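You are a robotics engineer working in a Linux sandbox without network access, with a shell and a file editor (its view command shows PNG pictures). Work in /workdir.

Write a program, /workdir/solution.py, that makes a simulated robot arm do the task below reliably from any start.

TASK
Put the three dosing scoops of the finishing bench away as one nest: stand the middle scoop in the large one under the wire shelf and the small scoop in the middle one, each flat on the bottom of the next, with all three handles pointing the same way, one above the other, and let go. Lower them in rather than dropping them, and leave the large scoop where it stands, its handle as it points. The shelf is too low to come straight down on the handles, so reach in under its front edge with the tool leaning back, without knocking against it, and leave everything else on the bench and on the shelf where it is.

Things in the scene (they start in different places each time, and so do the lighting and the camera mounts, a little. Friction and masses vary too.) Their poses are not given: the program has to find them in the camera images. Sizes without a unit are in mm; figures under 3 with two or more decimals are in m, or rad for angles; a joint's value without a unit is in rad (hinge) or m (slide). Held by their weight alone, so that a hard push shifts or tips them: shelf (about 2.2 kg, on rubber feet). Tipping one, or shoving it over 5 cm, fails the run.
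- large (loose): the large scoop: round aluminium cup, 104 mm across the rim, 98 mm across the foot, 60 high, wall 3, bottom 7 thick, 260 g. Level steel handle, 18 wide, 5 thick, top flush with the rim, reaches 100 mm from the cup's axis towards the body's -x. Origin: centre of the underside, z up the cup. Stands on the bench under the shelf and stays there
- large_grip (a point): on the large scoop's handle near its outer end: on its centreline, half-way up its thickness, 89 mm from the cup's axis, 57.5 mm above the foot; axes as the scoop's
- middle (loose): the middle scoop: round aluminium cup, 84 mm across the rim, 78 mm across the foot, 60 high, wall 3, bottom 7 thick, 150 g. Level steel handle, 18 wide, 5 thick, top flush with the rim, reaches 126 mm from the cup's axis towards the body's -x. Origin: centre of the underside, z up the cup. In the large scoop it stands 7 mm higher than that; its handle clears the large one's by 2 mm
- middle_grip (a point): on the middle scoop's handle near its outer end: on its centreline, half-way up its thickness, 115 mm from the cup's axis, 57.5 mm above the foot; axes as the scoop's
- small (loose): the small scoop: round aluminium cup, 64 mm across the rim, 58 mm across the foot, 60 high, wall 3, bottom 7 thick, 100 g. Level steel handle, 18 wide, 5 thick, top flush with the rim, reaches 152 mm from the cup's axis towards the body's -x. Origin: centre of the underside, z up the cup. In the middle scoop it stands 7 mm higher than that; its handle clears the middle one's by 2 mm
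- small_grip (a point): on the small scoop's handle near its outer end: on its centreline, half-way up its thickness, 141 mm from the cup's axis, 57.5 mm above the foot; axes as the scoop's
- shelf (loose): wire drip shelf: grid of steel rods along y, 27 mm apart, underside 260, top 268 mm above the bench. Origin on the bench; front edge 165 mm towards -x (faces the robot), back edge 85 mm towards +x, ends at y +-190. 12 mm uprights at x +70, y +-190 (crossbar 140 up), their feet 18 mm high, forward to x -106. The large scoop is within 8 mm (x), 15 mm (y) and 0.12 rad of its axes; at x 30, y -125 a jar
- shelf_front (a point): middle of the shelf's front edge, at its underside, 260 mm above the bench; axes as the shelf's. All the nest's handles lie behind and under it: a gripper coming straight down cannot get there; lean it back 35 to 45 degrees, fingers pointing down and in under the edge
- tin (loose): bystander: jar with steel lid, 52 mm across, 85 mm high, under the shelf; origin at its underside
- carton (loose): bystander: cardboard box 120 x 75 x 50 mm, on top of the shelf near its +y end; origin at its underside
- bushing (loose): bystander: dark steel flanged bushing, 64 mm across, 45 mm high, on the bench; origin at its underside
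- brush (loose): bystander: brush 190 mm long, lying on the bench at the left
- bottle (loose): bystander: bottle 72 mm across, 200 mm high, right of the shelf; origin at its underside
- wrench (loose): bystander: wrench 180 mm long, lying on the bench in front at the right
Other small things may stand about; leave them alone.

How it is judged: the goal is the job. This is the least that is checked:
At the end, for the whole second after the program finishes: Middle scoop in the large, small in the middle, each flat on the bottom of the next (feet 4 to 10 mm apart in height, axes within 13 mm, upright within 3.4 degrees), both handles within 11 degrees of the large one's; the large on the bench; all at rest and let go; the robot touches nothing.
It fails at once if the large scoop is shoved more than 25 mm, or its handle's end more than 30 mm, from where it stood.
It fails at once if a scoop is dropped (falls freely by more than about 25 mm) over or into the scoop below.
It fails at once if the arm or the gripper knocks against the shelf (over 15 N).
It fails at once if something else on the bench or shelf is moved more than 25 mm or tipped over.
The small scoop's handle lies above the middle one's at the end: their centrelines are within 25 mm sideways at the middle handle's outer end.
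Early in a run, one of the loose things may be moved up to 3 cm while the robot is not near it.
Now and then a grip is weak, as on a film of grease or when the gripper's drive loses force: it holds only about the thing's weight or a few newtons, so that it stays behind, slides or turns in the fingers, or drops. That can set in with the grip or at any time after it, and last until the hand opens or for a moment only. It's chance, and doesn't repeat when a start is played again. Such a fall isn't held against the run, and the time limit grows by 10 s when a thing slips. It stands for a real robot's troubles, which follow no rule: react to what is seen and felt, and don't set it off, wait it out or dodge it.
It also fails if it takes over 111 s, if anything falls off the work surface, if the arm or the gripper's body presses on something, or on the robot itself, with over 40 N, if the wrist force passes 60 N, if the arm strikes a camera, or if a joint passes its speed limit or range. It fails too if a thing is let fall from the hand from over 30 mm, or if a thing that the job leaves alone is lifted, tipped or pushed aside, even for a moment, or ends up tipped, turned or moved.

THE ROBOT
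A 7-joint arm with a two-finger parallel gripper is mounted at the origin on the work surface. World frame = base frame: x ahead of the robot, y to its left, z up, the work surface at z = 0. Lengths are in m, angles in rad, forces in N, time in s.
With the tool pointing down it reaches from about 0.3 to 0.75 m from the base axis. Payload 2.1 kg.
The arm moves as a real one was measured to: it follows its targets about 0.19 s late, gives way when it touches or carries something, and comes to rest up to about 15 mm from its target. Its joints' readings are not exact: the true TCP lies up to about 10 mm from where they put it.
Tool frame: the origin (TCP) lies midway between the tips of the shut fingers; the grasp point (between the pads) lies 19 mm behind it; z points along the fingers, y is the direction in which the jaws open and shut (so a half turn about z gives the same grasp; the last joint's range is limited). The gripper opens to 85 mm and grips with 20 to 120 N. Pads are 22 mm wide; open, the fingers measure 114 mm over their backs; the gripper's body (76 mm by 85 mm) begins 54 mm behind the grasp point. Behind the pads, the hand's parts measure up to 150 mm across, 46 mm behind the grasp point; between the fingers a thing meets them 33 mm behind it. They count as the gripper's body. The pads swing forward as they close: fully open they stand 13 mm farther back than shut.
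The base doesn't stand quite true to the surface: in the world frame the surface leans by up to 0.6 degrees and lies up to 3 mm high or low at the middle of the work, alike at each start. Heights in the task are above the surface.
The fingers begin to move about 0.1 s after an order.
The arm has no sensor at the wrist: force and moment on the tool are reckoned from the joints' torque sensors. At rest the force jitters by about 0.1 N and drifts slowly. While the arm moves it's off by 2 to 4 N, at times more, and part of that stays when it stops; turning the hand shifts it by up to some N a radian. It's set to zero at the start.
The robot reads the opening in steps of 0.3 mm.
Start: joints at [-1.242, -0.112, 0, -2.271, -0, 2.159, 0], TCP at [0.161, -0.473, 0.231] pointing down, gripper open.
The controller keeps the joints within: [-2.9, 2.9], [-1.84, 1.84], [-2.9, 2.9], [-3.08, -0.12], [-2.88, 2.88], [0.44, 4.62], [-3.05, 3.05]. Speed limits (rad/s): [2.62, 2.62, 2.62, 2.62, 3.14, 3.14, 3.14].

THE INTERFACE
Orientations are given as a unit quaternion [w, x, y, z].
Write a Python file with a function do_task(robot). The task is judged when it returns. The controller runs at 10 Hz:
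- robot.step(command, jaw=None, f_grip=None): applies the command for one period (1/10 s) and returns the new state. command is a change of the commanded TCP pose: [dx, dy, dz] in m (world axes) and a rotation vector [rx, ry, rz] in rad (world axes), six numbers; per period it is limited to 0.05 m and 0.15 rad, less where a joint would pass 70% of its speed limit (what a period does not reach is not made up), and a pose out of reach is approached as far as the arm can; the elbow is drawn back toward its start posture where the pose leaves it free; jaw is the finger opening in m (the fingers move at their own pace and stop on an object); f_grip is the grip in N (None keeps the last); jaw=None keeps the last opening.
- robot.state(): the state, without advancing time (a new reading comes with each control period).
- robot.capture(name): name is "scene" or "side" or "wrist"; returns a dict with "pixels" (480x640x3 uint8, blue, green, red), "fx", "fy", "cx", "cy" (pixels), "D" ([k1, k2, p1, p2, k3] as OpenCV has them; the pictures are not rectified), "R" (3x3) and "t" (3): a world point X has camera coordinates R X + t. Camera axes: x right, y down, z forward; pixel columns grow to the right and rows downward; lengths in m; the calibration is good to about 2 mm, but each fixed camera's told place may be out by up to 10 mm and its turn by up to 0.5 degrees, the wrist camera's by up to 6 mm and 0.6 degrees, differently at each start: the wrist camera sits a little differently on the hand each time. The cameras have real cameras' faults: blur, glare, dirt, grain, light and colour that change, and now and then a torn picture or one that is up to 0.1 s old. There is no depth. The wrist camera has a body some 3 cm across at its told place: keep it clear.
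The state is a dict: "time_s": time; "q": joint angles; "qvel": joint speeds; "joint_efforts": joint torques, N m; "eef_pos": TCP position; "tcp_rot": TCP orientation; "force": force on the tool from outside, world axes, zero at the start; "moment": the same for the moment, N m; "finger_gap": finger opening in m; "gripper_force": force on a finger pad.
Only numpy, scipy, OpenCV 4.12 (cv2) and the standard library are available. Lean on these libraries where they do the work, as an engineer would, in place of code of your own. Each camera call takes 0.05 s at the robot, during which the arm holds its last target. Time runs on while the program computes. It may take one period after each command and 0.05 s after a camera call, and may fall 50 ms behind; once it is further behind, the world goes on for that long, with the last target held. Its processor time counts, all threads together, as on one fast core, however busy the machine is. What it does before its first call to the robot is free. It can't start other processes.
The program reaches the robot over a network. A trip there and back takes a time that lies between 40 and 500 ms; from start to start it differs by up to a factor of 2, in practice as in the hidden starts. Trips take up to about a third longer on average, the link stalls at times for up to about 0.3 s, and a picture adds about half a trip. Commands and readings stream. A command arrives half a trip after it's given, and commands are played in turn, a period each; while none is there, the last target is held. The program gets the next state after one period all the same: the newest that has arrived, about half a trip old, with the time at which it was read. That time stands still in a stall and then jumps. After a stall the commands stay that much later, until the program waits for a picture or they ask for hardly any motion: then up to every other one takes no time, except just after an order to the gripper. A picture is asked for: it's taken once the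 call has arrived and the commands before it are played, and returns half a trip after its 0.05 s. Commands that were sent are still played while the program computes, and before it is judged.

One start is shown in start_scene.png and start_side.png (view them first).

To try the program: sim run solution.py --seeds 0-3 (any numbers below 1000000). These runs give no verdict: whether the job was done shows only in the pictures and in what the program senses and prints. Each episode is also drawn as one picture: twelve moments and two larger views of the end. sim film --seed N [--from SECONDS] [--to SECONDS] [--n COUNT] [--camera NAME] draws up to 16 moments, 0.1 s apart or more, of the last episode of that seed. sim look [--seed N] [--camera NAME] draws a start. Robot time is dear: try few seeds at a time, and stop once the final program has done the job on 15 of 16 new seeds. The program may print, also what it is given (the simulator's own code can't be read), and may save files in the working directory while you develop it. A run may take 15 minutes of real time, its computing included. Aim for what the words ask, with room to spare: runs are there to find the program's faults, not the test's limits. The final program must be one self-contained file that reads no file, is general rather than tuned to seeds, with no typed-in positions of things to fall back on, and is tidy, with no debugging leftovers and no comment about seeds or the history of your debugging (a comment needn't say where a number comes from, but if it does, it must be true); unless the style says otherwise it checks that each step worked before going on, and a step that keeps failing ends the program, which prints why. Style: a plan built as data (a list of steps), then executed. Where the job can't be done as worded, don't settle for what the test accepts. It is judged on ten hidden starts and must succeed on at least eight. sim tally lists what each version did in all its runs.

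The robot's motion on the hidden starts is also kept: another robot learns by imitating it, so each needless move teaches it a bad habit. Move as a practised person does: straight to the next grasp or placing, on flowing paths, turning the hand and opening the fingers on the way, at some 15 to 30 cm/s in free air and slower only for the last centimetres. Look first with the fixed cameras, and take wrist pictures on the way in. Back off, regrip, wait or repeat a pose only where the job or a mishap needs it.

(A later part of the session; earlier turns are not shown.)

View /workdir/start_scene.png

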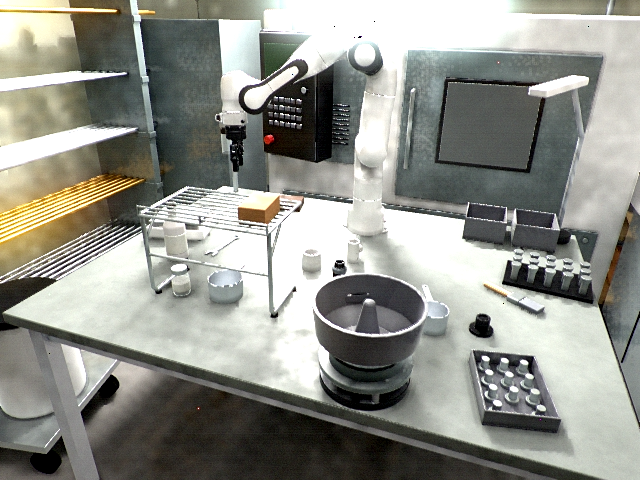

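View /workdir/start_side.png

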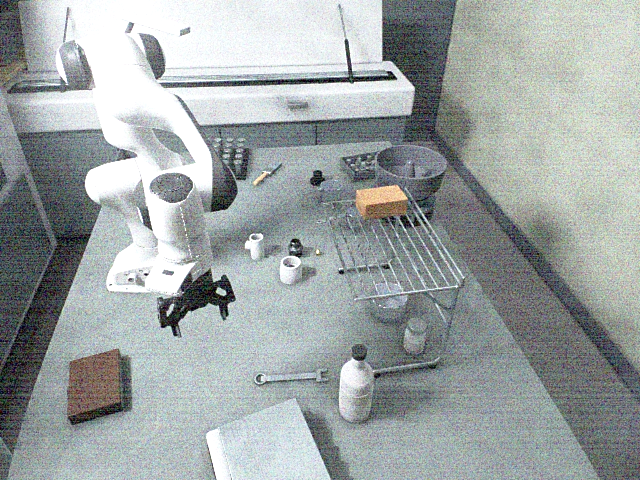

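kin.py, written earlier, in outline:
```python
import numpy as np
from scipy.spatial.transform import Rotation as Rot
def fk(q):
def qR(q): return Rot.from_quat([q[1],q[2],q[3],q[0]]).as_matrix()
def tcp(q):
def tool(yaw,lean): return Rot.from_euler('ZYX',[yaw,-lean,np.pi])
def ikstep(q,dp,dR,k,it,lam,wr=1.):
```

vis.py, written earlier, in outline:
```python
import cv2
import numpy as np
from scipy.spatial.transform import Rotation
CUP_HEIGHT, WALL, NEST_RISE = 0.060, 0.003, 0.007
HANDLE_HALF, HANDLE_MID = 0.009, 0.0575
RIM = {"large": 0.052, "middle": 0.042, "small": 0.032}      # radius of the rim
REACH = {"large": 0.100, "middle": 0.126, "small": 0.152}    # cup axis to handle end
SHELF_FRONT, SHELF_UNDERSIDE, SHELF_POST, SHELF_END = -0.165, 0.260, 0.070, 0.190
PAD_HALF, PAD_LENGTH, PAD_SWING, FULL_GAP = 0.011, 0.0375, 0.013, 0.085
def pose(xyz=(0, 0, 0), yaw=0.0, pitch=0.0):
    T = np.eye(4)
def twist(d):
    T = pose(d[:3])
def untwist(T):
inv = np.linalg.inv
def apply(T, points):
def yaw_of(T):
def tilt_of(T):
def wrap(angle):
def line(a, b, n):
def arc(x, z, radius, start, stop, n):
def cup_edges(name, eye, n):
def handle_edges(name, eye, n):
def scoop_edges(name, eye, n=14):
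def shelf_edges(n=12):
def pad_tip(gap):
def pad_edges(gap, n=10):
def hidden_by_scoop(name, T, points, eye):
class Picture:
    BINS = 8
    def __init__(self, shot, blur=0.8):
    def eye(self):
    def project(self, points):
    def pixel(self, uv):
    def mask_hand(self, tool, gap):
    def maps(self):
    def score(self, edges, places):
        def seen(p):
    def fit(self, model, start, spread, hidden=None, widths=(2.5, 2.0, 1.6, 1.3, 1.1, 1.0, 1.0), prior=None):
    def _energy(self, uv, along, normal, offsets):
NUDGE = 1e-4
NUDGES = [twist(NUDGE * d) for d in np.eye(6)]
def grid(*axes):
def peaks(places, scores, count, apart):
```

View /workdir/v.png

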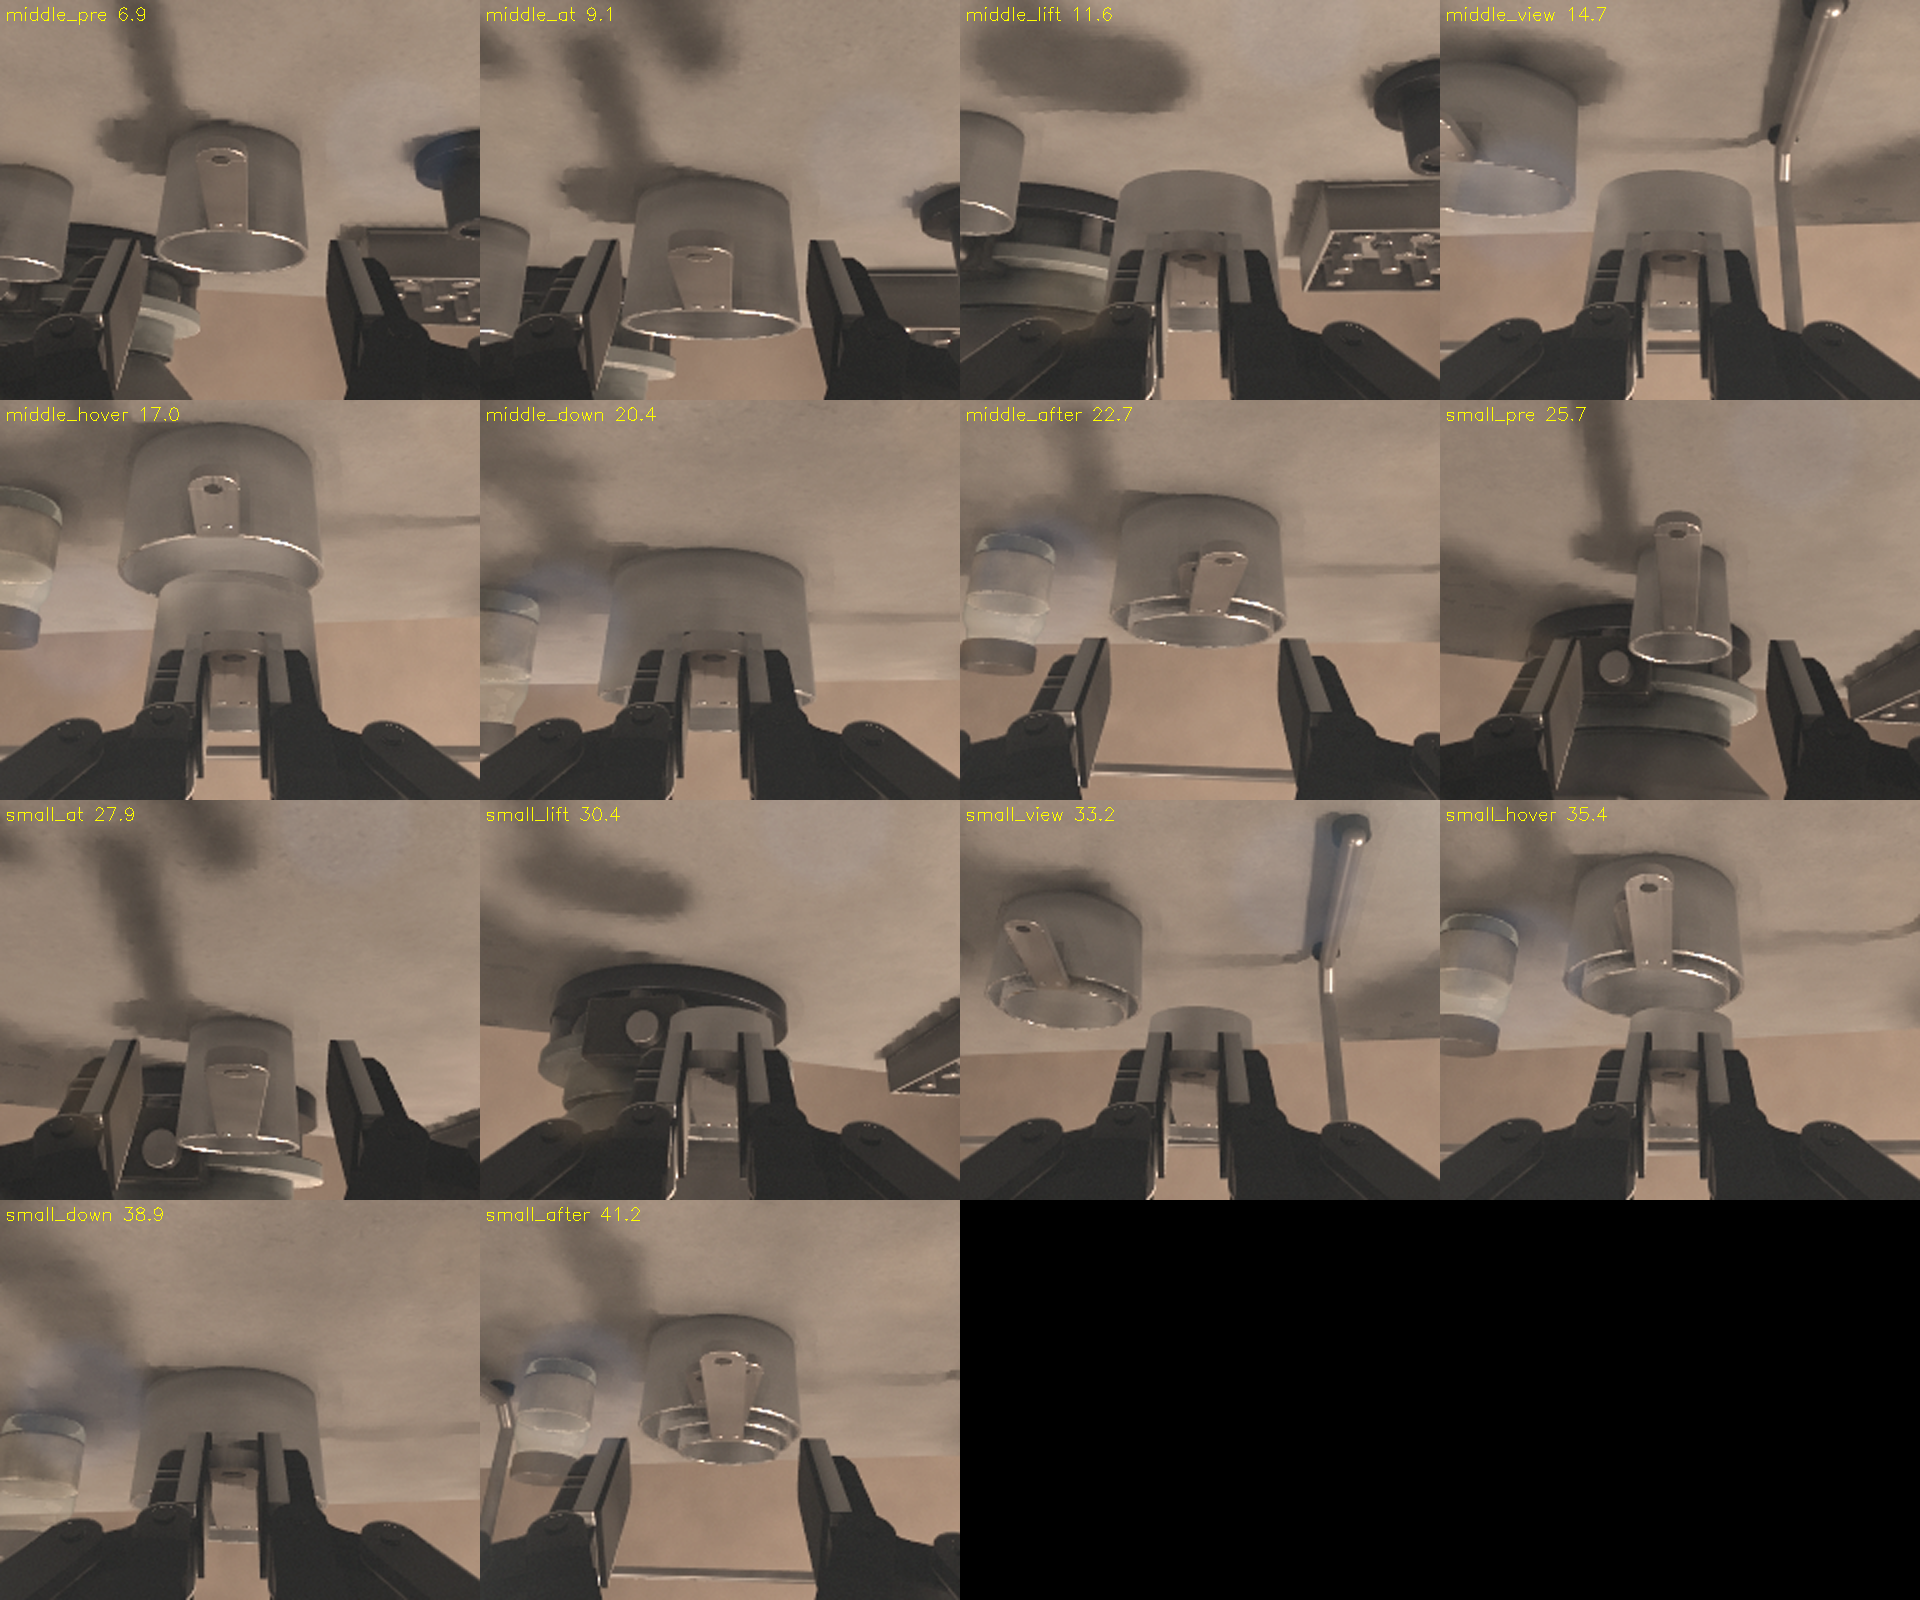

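```bash
cd /workdir; which gcc cc g++; cat > dyn.py <<'E'
import pickle,numpy as np
from kin import *
np.set_printoptions(precision=3,suppress=True,linewidth=200)
LM=[4.97,.65,3.23,3.59,1.23,1.67,.74+1.1]
LC=[(0,0,-.05),(0,-.03,0),(.028,.039,-.067),(-.053,.104,.027),(-.012,.041,-.038),(.06,-.014,-.01),(0.004,0,.13)]
LI=[.02,.015,.03,.025,.03,.004,.008]
def mass(q):
    Ts=fk(q);M=np.zeros((7,7))
    for i in range(7):
        c=Ts[i][:3,:3]@LC[i]+Ts[i][:3,3];Jv=np.zeros((3,7));Jw=np.zeros((3,7))
        for j in range(i+1): Jw[:,j]=Ts[j][:3,2];Jv[:,j]=np.cross(Jw[:,j],c-Ts[j][:3,3])
        M+=LM[i]*Jv.T@Jv+LI[i]*Jw.T@Jw
    return M
def load(n,k=.025):
    d=pickle.load(open(f'data/r_{n}.pkl','rb'));L=d['log']
    t=np.array([l['s']['time_s'] for l in L]);q=np.array([l['s']['q'] for l in L])
    cuts=sorted({0,len(L)}|{p['i'] for p in d['pics']});tc=np.zeros(len(L))
    for a,b in zip(cuts[:-1],cuts[1:]):
        i=np.arange(b-a);tc[a:b]=np.median(t[a:b]-.1*i)+.1*i
    qc=[d['s0']['q']]
    for l in L: qc.append(ikstep(qc[-1],l['d'][:3],Rot.from_rotvec(l['d'][3:]).as_matrix(),k,3,.01)[0])
    held=np.array([l['s']['gripper_force']>20 for l in L])
    return dict(t=t,q=q,tc=tc,qc=np.array(qc),held=held,d=d)
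if __name__=='__main__':
  for k in(.01,.02,.03,.05,.08):
    D=load(0,k);e=[]
    for p in D['d']['pics'][3:]:
        q=p['s']['q'];J=tcp(q)[2];n=np.linalg.svd(J)[2][-1];n*=np.sign(n[0]);e.append(n@(D['qc'][p['i']]-q))
    print(k,np.array(e))
  D=load(0,.03)
  for i in range(0,230,3): print(round(D['t'][i],2),D['qc'][i-2 if i>2 else 0],D['q'][i]-D['qc'][i-2 if i>2 else 0])
E
python3 dyn.py
```

```bash
cd /workdir; python3 - <<'E'
import pickle,cv2,numpy as np
from vis import *
d=pickle.load(open('data/r_0.pkl','rb'));rows=[]
for n in('scene','side'):
    r=[]
    for p in d['pics']:
        if p['name']==n:
            P=Picture(p['cam']);u,v=P.project(np.array([.62,-.25,.06])).astype(int);c=P.pixels[v-40:v+30,u-40:u+40]
            r.append(cv2.resize(cv2.convertScaleAbs(c,alpha=120/c.mean()),None,fx=6,fy=6,interpolation=cv2.INTER_CUBIC))
    rows.append(np.hstack(r))
cv2.imwrite('v.png',np.vstack(rows))
E
```

View /workdir/v.png

```text
0.01 [-0.622 -1.062 -1.55  -1.15  -0.403 -0.392 -0.392  0.011  0.129 -0.137 -0.407 -0.646 -0.702 -0.51  -0.497 -0.497 -0.27  -0.217 -0.216 -0.216]
0.02 [-0.675 -1.071 -1.552 -1.25  -0.562 -0.551 -0.551 -0.161 -0.055 -0.254 -0.455 -0.671 -0.735 -0.558 -0.546 -0.546 -0.327 -0.278 -0.278 -0.278]
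0.03 [-0.698 -1.058 -1.549 -1.325 -0.666 -0.655 -0.654 -0.248 -0.13  -0.273 -0.44  -0.651 -0.732 -0.576 -0.564 -0.564 -0.351 -0.302 -0.302 -0.302]
0.05 [-0.701 -1.024 -1.553 -1.438 -0.787 -0.777 -0.776 -0.316 -0.175 -0.256 -0.399 -0.631 -0.743 -0.612 -0.6   -0.6   -0.378 -0.321 -0.321 -0.321]
0.08 [-0.681 -0.99  -1.573 -1.537 -0.863 -0.853 -0.852 -0.338 -0.184 -0.223 -0.368 -0.635 -0.761 -0.649 -0.637 -0.636 -0.39  -0.326 -0.326 -0.326]
1.15 [-1.242 -0.112  0.    -2.27  -0.     2.159  0.   ] [-0.  0.  0.  0.  0. -0. -0.]
1.46 [-1.241 -0.114  0.001 -2.274  0.     2.163 -0.   ] [-0.001  0.002  0.     0.003 -0.    -0.004  0.   ]
1.73 [-1.227 -0.173  0.015 -2.36   0.003  2.262 -0.004] [-0.007  0.05  -0.002  0.054 -0.003 -0.034  0.004]
2.05 [-1.186 -0.298  0.045 -2.552  0.024  2.499 -0.02 ] [-0.003  0.078 -0.002  0.079 -0.024 -0.04   0.02 ]
2.34 [-1.121 -0.41   0.065 -2.745  0.068  2.762 -0.051] [-0.006  0.076 -0.005  0.08  -0.045 -0.053  0.043]
2.66 [-1.006 -0.457  0.05  -2.911  0.129  3.067 -0.095] [-0.02   0.048  0.01   0.052 -0.052 -0.039  0.052]
2.96 [-0.813 -0.381 -0.027 -3.013  0.139  3.371 -0.111] [-0.04  -0.016  0.028  0.017 -0.04  -0.053  0.045]
3.23 [-0.655 -0.185 -0.076 -3.033  0.038  3.621 -0.038] [-0.019 -0.092  0.015 -0.013  0.049 -0.082 -0.028]
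3.55 [-0.612  0.027 -0.008 -3.003 -0.015  3.807 -0.007] [ 0.039 -0.091 -0.051 -0.038  0.032 -0.06  -0.029]
3.86 [-0.561  0.112  0.092 -2.982  0.016  3.869 -0.019] [ 0.059 -0.039 -0.086 -0.023 -0.004 -0.031 -0.009]
4.15 [-0.49   0.145  0.194 -2.956  0.07   3.879 -0.038] [ 0.071 -0.03  -0.117 -0.021 -0.052 -0.025  0.017]
4.46 [-0.411  0.171  0.288 -2.928  0.138  3.881 -0.071] [ 0.09  -0.03  -0.134 -0.018 -0.068 -0.027  0.049]
4.73 [-0.319  0.179  0.38  -2.926  0.228  3.889 -0.105] [ 0.095 -0.025 -0.157 -0.012 -0.085 -0.028  0.071]
5.04 [-0.196  0.195  0.47  -2.907  0.387  3.895 -0.157] [ 0.101 -0.035 -0.167 -0.023 -0.106 -0.031  0.084]
5.33 [-0.04   0.237  0.544 -2.842  0.625  3.905 -0.237] [ 0.074 -0.061 -0.185 -0.056 -0.164 -0.041  0.111]
5.62 [ 0.114  0.303  0.586 -2.734  0.844  3.921 -0.34 ] [ 0.106 -0.088 -0.201 -0.089 -0.166 -0.057  0.144]
5.93 [ 0.258  0.387  0.6   -2.589  1.029  3.942 -0.46 ] [ 0.174 -0.112 -0.242 -0.119 -0.148 -0.078  0.18 ]
6.22 [ 0.375  0.469  0.597 -2.435  1.168  3.963 -0.579] [ 0.253 -0.13  -0.305 -0.137 -0.118 -0.112  0.202]
6.55 [ 0.414  0.498  0.59  -2.376  1.213  3.964 -0.623] [ 0.374 -0.103 -0.39  -0.078 -0.048 -0.144  0.172]
7.24 [ 0.419  0.496  0.584 -2.374  1.217  3.957 -0.624] [ 0.47  -0.091 -0.491 -0.06  -0.039 -0.174  0.171]
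7.54 [ 0.421  0.507  0.578 -2.372  1.195  3.953 -0.605] [ 0.513 -0.101 -0.532 -0.061 -0.017 -0.193  0.16 ]
7.84 [ 0.413  0.557  0.549 -2.366  1.111  3.96  -0.552] [ 0.544 -0.118 -0.558 -0.068 -0.022 -0.216  0.201]
8.12 [ 0.421  0.604  0.522 -2.349  1.053  3.972 -0.517] [ 0.554 -0.113 -0.579 -0.084 -0.066 -0.228  0.267]
8.43 [ 0.432  0.623  0.504 -2.343  1.026  3.975 -0.497] [ 0.584 -0.1   -0.611 -0.09  -0.1   -0.231  0.321]
8.72 [ 0.442  0.621  0.492 -2.342  1.018  3.97  -0.488] [ 0.62  -0.088 -0.651 -0.091 -0.128 -0.238  0.36 ]
9.3 [ 0.45   0.616  0.481 -2.345  1.018  3.961 -0.484] [ 0.674 -0.074 -0.713 -0.089 -0.169 -0.254  0.412]
9.62 [ 0.457  0.615  0.472 -2.347  1.012  3.957 -0.477] [ 0.686 -0.068 -0.728 -0.088 -0.181 -0.257  0.427]
9.9 [ 0.465  0.612  0.464 -2.348  1.012  3.953 -0.472] [ 0.71  -0.063 -0.754 -0.093 -0.202 -0.262  0.452]
10.2 [ 0.472  0.61   0.456 -2.349  1.011  3.95  -0.468] [ 0.731 -0.057 -0.778 -0.098 -0.222 -0.268  0.477]
10.5 [ 0.477  0.58   0.455 -2.36   1.035  3.932 -0.483] [ 0.764 -0.025 -0.817 -0.092 -0.257 -0.266  0.51 ]
10.8 [ 0.486  0.474  0.463 -2.372  1.148  3.871 -0.573] [ 0.864  0.06  -0.936 -0.088 -0.353 -0.259  0.594]
11.12 [ 0.484  0.387  0.479 -2.367  1.267  3.823 -0.677] [ 1.066  0.074 -1.138 -0.099 -0.335 -0.305  0.577]
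11.72 [ 0.468  0.365  0.499 -2.373  1.291  3.812 -0.7  ] [ 1.199  0.061 -1.27  -0.123 -0.325 -0.341  0.567]
12.02 [ 0.448  0.361  0.512 -2.385  1.285  3.813 -0.7  ] [ 1.221  0.065 -1.289 -0.116 -0.319 -0.343  0.567]
12.32 [ 0.375  0.291  0.522 -2.496  1.188  3.787 -0.609] [ 1.269  0.097 -1.31  -0.059 -0.281 -0.293  0.488]
12.62 [ 0.216  0.174  0.525 -2.697  0.928  3.75  -0.4  ] [ 1.281  0.113 -1.306  0.009 -0.206 -0.168  0.328]
12.91 [ 0.004  0.065  0.501 -2.872  0.55   3.731 -0.158] [ 1.294  0.104 -1.28   0.048 -0.055 -0.069  0.129]
13.21 [-0.212  0.     0.396 -2.975  0.111  3.746  0.035] [ 1.273  0.076 -1.202  0.047  0.093 -0.029 -0.019]
13.52 [-0.395  0.009  0.266 -2.985 -0.229  3.779  0.115] [ 1.202  0.031 -1.144  0.018  0.069 -0.027 -0.017]
13.82 [-0.526  0.083  0.194 -2.936 -0.374  3.838  0.11 ] [ 1.146 -0.003 -1.151 -0.016 -0.095 -0.003  0.126]
14.12 [-0.605  0.174  0.168 -2.866 -0.397  3.893  0.068] [ 1.072  0.036 -1.102 -0.011 -0.181  0.046  0.265]
14.42 [-0.628  0.221  0.182 -2.83  -0.366  3.905  0.025] [ 0.958  0.074 -1.     0.014 -0.215  0.065  0.321]
15.04 [-0.645  0.232  0.208 -2.823 -0.35   3.907  0.009] [ 0.844  0.072 -0.888  0.028 -0.227  0.063  0.326]
15.35 [-0.67   0.235  0.22  -2.81  -0.339  3.907 -0.012] [ 0.787  0.069 -0.825  0.026 -0.211  0.063  0.305]
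15.65 [-0.736  0.259  0.218 -2.757 -0.4    3.876 -0.002] [ 0.717  0.045 -0.74   0.008 -0.152  0.084  0.272]
15.96 [-0.81   0.295  0.219 -2.681 -0.477  3.829  0.02 ] [ 0.63   0.016 -0.654  0.001 -0.137  0.085  0.249]
16.25 [-0.877  0.335  0.233 -2.612 -0.552  3.784  0.043] [ 0.554  0.004 -0.581  0.001 -0.127  0.092  0.226]
16.55 [-0.907  0.351  0.256 -2.595 -0.564  3.771  0.048] [ 0.489  0.005 -0.517  0.012 -0.126  0.086  0.221]
17.68 [-0.929  0.354  0.277 -2.593 -0.565  3.764  0.048] [ 0.405  0.003 -0.43   0.017 -0.126  0.073  0.218]
17.98 [-0.945  0.352  0.29  -2.597 -0.56   3.761  0.035] [ 0.393  0.005 -0.416  0.021 -0.13   0.07   0.217]
18.26 [-0.953  0.366  0.292 -2.607 -0.544  3.779 -0.002] [ 0.352 -0.007 -0.377  0.03  -0.146  0.05   0.219]
18.59 [-0.939  0.413  0.286 -2.605 -0.497  3.814 -0.055] [ 0.298 -0.023 -0.325  0.028 -0.15   0.015  0.213]
18.88 [-0.922  0.47   0.278 -2.599 -0.449  3.856 -0.108] [ 0.26  -0.032 -0.28   0.021 -0.138 -0.001  0.204]
19.19 [-0.916  0.523  0.275 -2.59  -0.423  3.9   -0.147] [ 0.225 -0.031 -0.242  0.012 -0.117 -0.001  0.184]
19.47 [-0.917  0.552  0.277 -2.582 -0.408  3.921 -0.17 ] [ 0.204 -0.035 -0.22   0.005 -0.11  -0.004  0.175]
19.78 [-0.92   0.565  0.283 -2.576 -0.398  3.929 -0.183] [ 0.177 -0.034 -0.193 -0.001 -0.097 -0.002  0.155]
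20.09 [-0.926  0.568  0.29  -2.574 -0.393  3.928 -0.19 ] [ 0.157 -0.032 -0.17  -0.004 -0.087 -0.001  0.138]
20.72 [-0.932  0.568  0.297 -2.574 -0.39   3.925 -0.195] [ 0.13  -0.026 -0.142 -0.003 -0.077  0.003  0.119]
21.02 [-0.937  0.569  0.303 -2.575 -0.387  3.923 -0.199] [ 0.119 -0.027 -0.13  -0.002 -0.073  0.004  0.112]
21.32 [-0.943  0.568  0.309 -2.576 -0.386  3.923 -0.203] [ 0.108 -0.026 -0.118 -0.    -0.068  0.005  0.104]
21.62 [-0.965  0.529  0.317 -2.612 -0.399  3.913 -0.193] [ 0.105  0.013 -0.108  0.032 -0.055  0.015  0.087]
21.93 [-1.021  0.427  0.334 -2.693 -0.454  3.894 -0.15 ] [ 0.112  0.059 -0.1    0.057 -0.006  0.034  0.043]
22.22 [-1.07   0.338  0.35  -2.752 -0.516  3.871 -0.102] [ 0.111  0.059 -0.099  0.045  0.011  0.047  0.002]
22.81 [-1.086  0.317  0.359 -2.763 -0.537  3.855 -0.083] [ 0.098  0.026 -0.089  0.02   0.005  0.03   0.009]
23.11 [-1.091  0.315  0.365 -2.765 -0.54   3.848 -0.073] [ 0.101  0.028 -0.092  0.021  0.007  0.036  0.002]
23.4 [-1.061  0.272  0.391 -2.813 -0.504  3.847 -0.067] [ 0.073  0.051 -0.091  0.041 -0.029  0.036  0.001]
23.7 [-0.951  0.206  0.451 -2.894 -0.362  3.85  -0.079] [ 0.049  0.066 -0.103  0.051 -0.08   0.032  0.015]
24.01 [-0.803  0.146  0.534 -2.949 -0.161  3.836 -0.087] [ 0.074  0.061 -0.123  0.04  -0.082  0.033  0.022]
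24.29 [-0.66   0.116  0.617 -2.96   0.014  3.809 -0.108] [ 0.1    0.044 -0.159  0.025 -0.09   0.031  0.043]
24.61 [-0.559  0.136  0.673 -2.929  0.079  3.788 -0.153] [ 0.128  0.009 -0.168 -0.006 -0.078  0.028  0.07 ]
24.89 [-0.474  0.184  0.704 -2.867  0.103  3.763 -0.218] [ 0.113 -0.038 -0.16  -0.034 -0.089  0.018  0.099]
25.2 [-0.423  0.228  0.701 -2.815  0.107  3.747 -0.261] [ 0.126 -0.053 -0.153 -0.032 -0.093  0.008  0.113]
25.88 [-0.411  0.251  0.684 -2.801  0.1    3.756 -0.269] [ 0.169 -0.036 -0.192 -0.015 -0.086 -0.     0.111]
26.18 [-0.391  0.288  0.662 -2.785  0.1    3.776 -0.286] [ 0.176 -0.062 -0.196 -0.023 -0.086 -0.021  0.128]
26.37 [-0.329  0.396  0.61  -2.735  0.133  3.836 -0.346] [ 0.15  -0.139 -0.179 -0.056 -0.119 -0.065  0.181]
26.77 [-0.284  0.485  0.567 -2.688  0.138  3.884 -0.377] [ 0.184 -0.102 -0.212 -0.041 -0.123 -0.046  0.192]
27.04 [-0.258  0.525  0.541 -2.663  0.137  3.905 -0.385] [ 0.195 -0.091 -0.223 -0.035 -0.122 -0.041  0.198]
which: no gcc in (/usr/local/sbin:/usr/local/bin:/usr/sbin:/usr/bin:/sbin:/bin)
which: no cc in (/usr/local/sbin:/usr/local/bin:/usr/sbin:/usr/bin:/sbin:/bin)
which: no g++ in (/usr/local/sbin:/usr/local/bin:/usr/sbin:/usr/bin:/sbin:/bin)
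```

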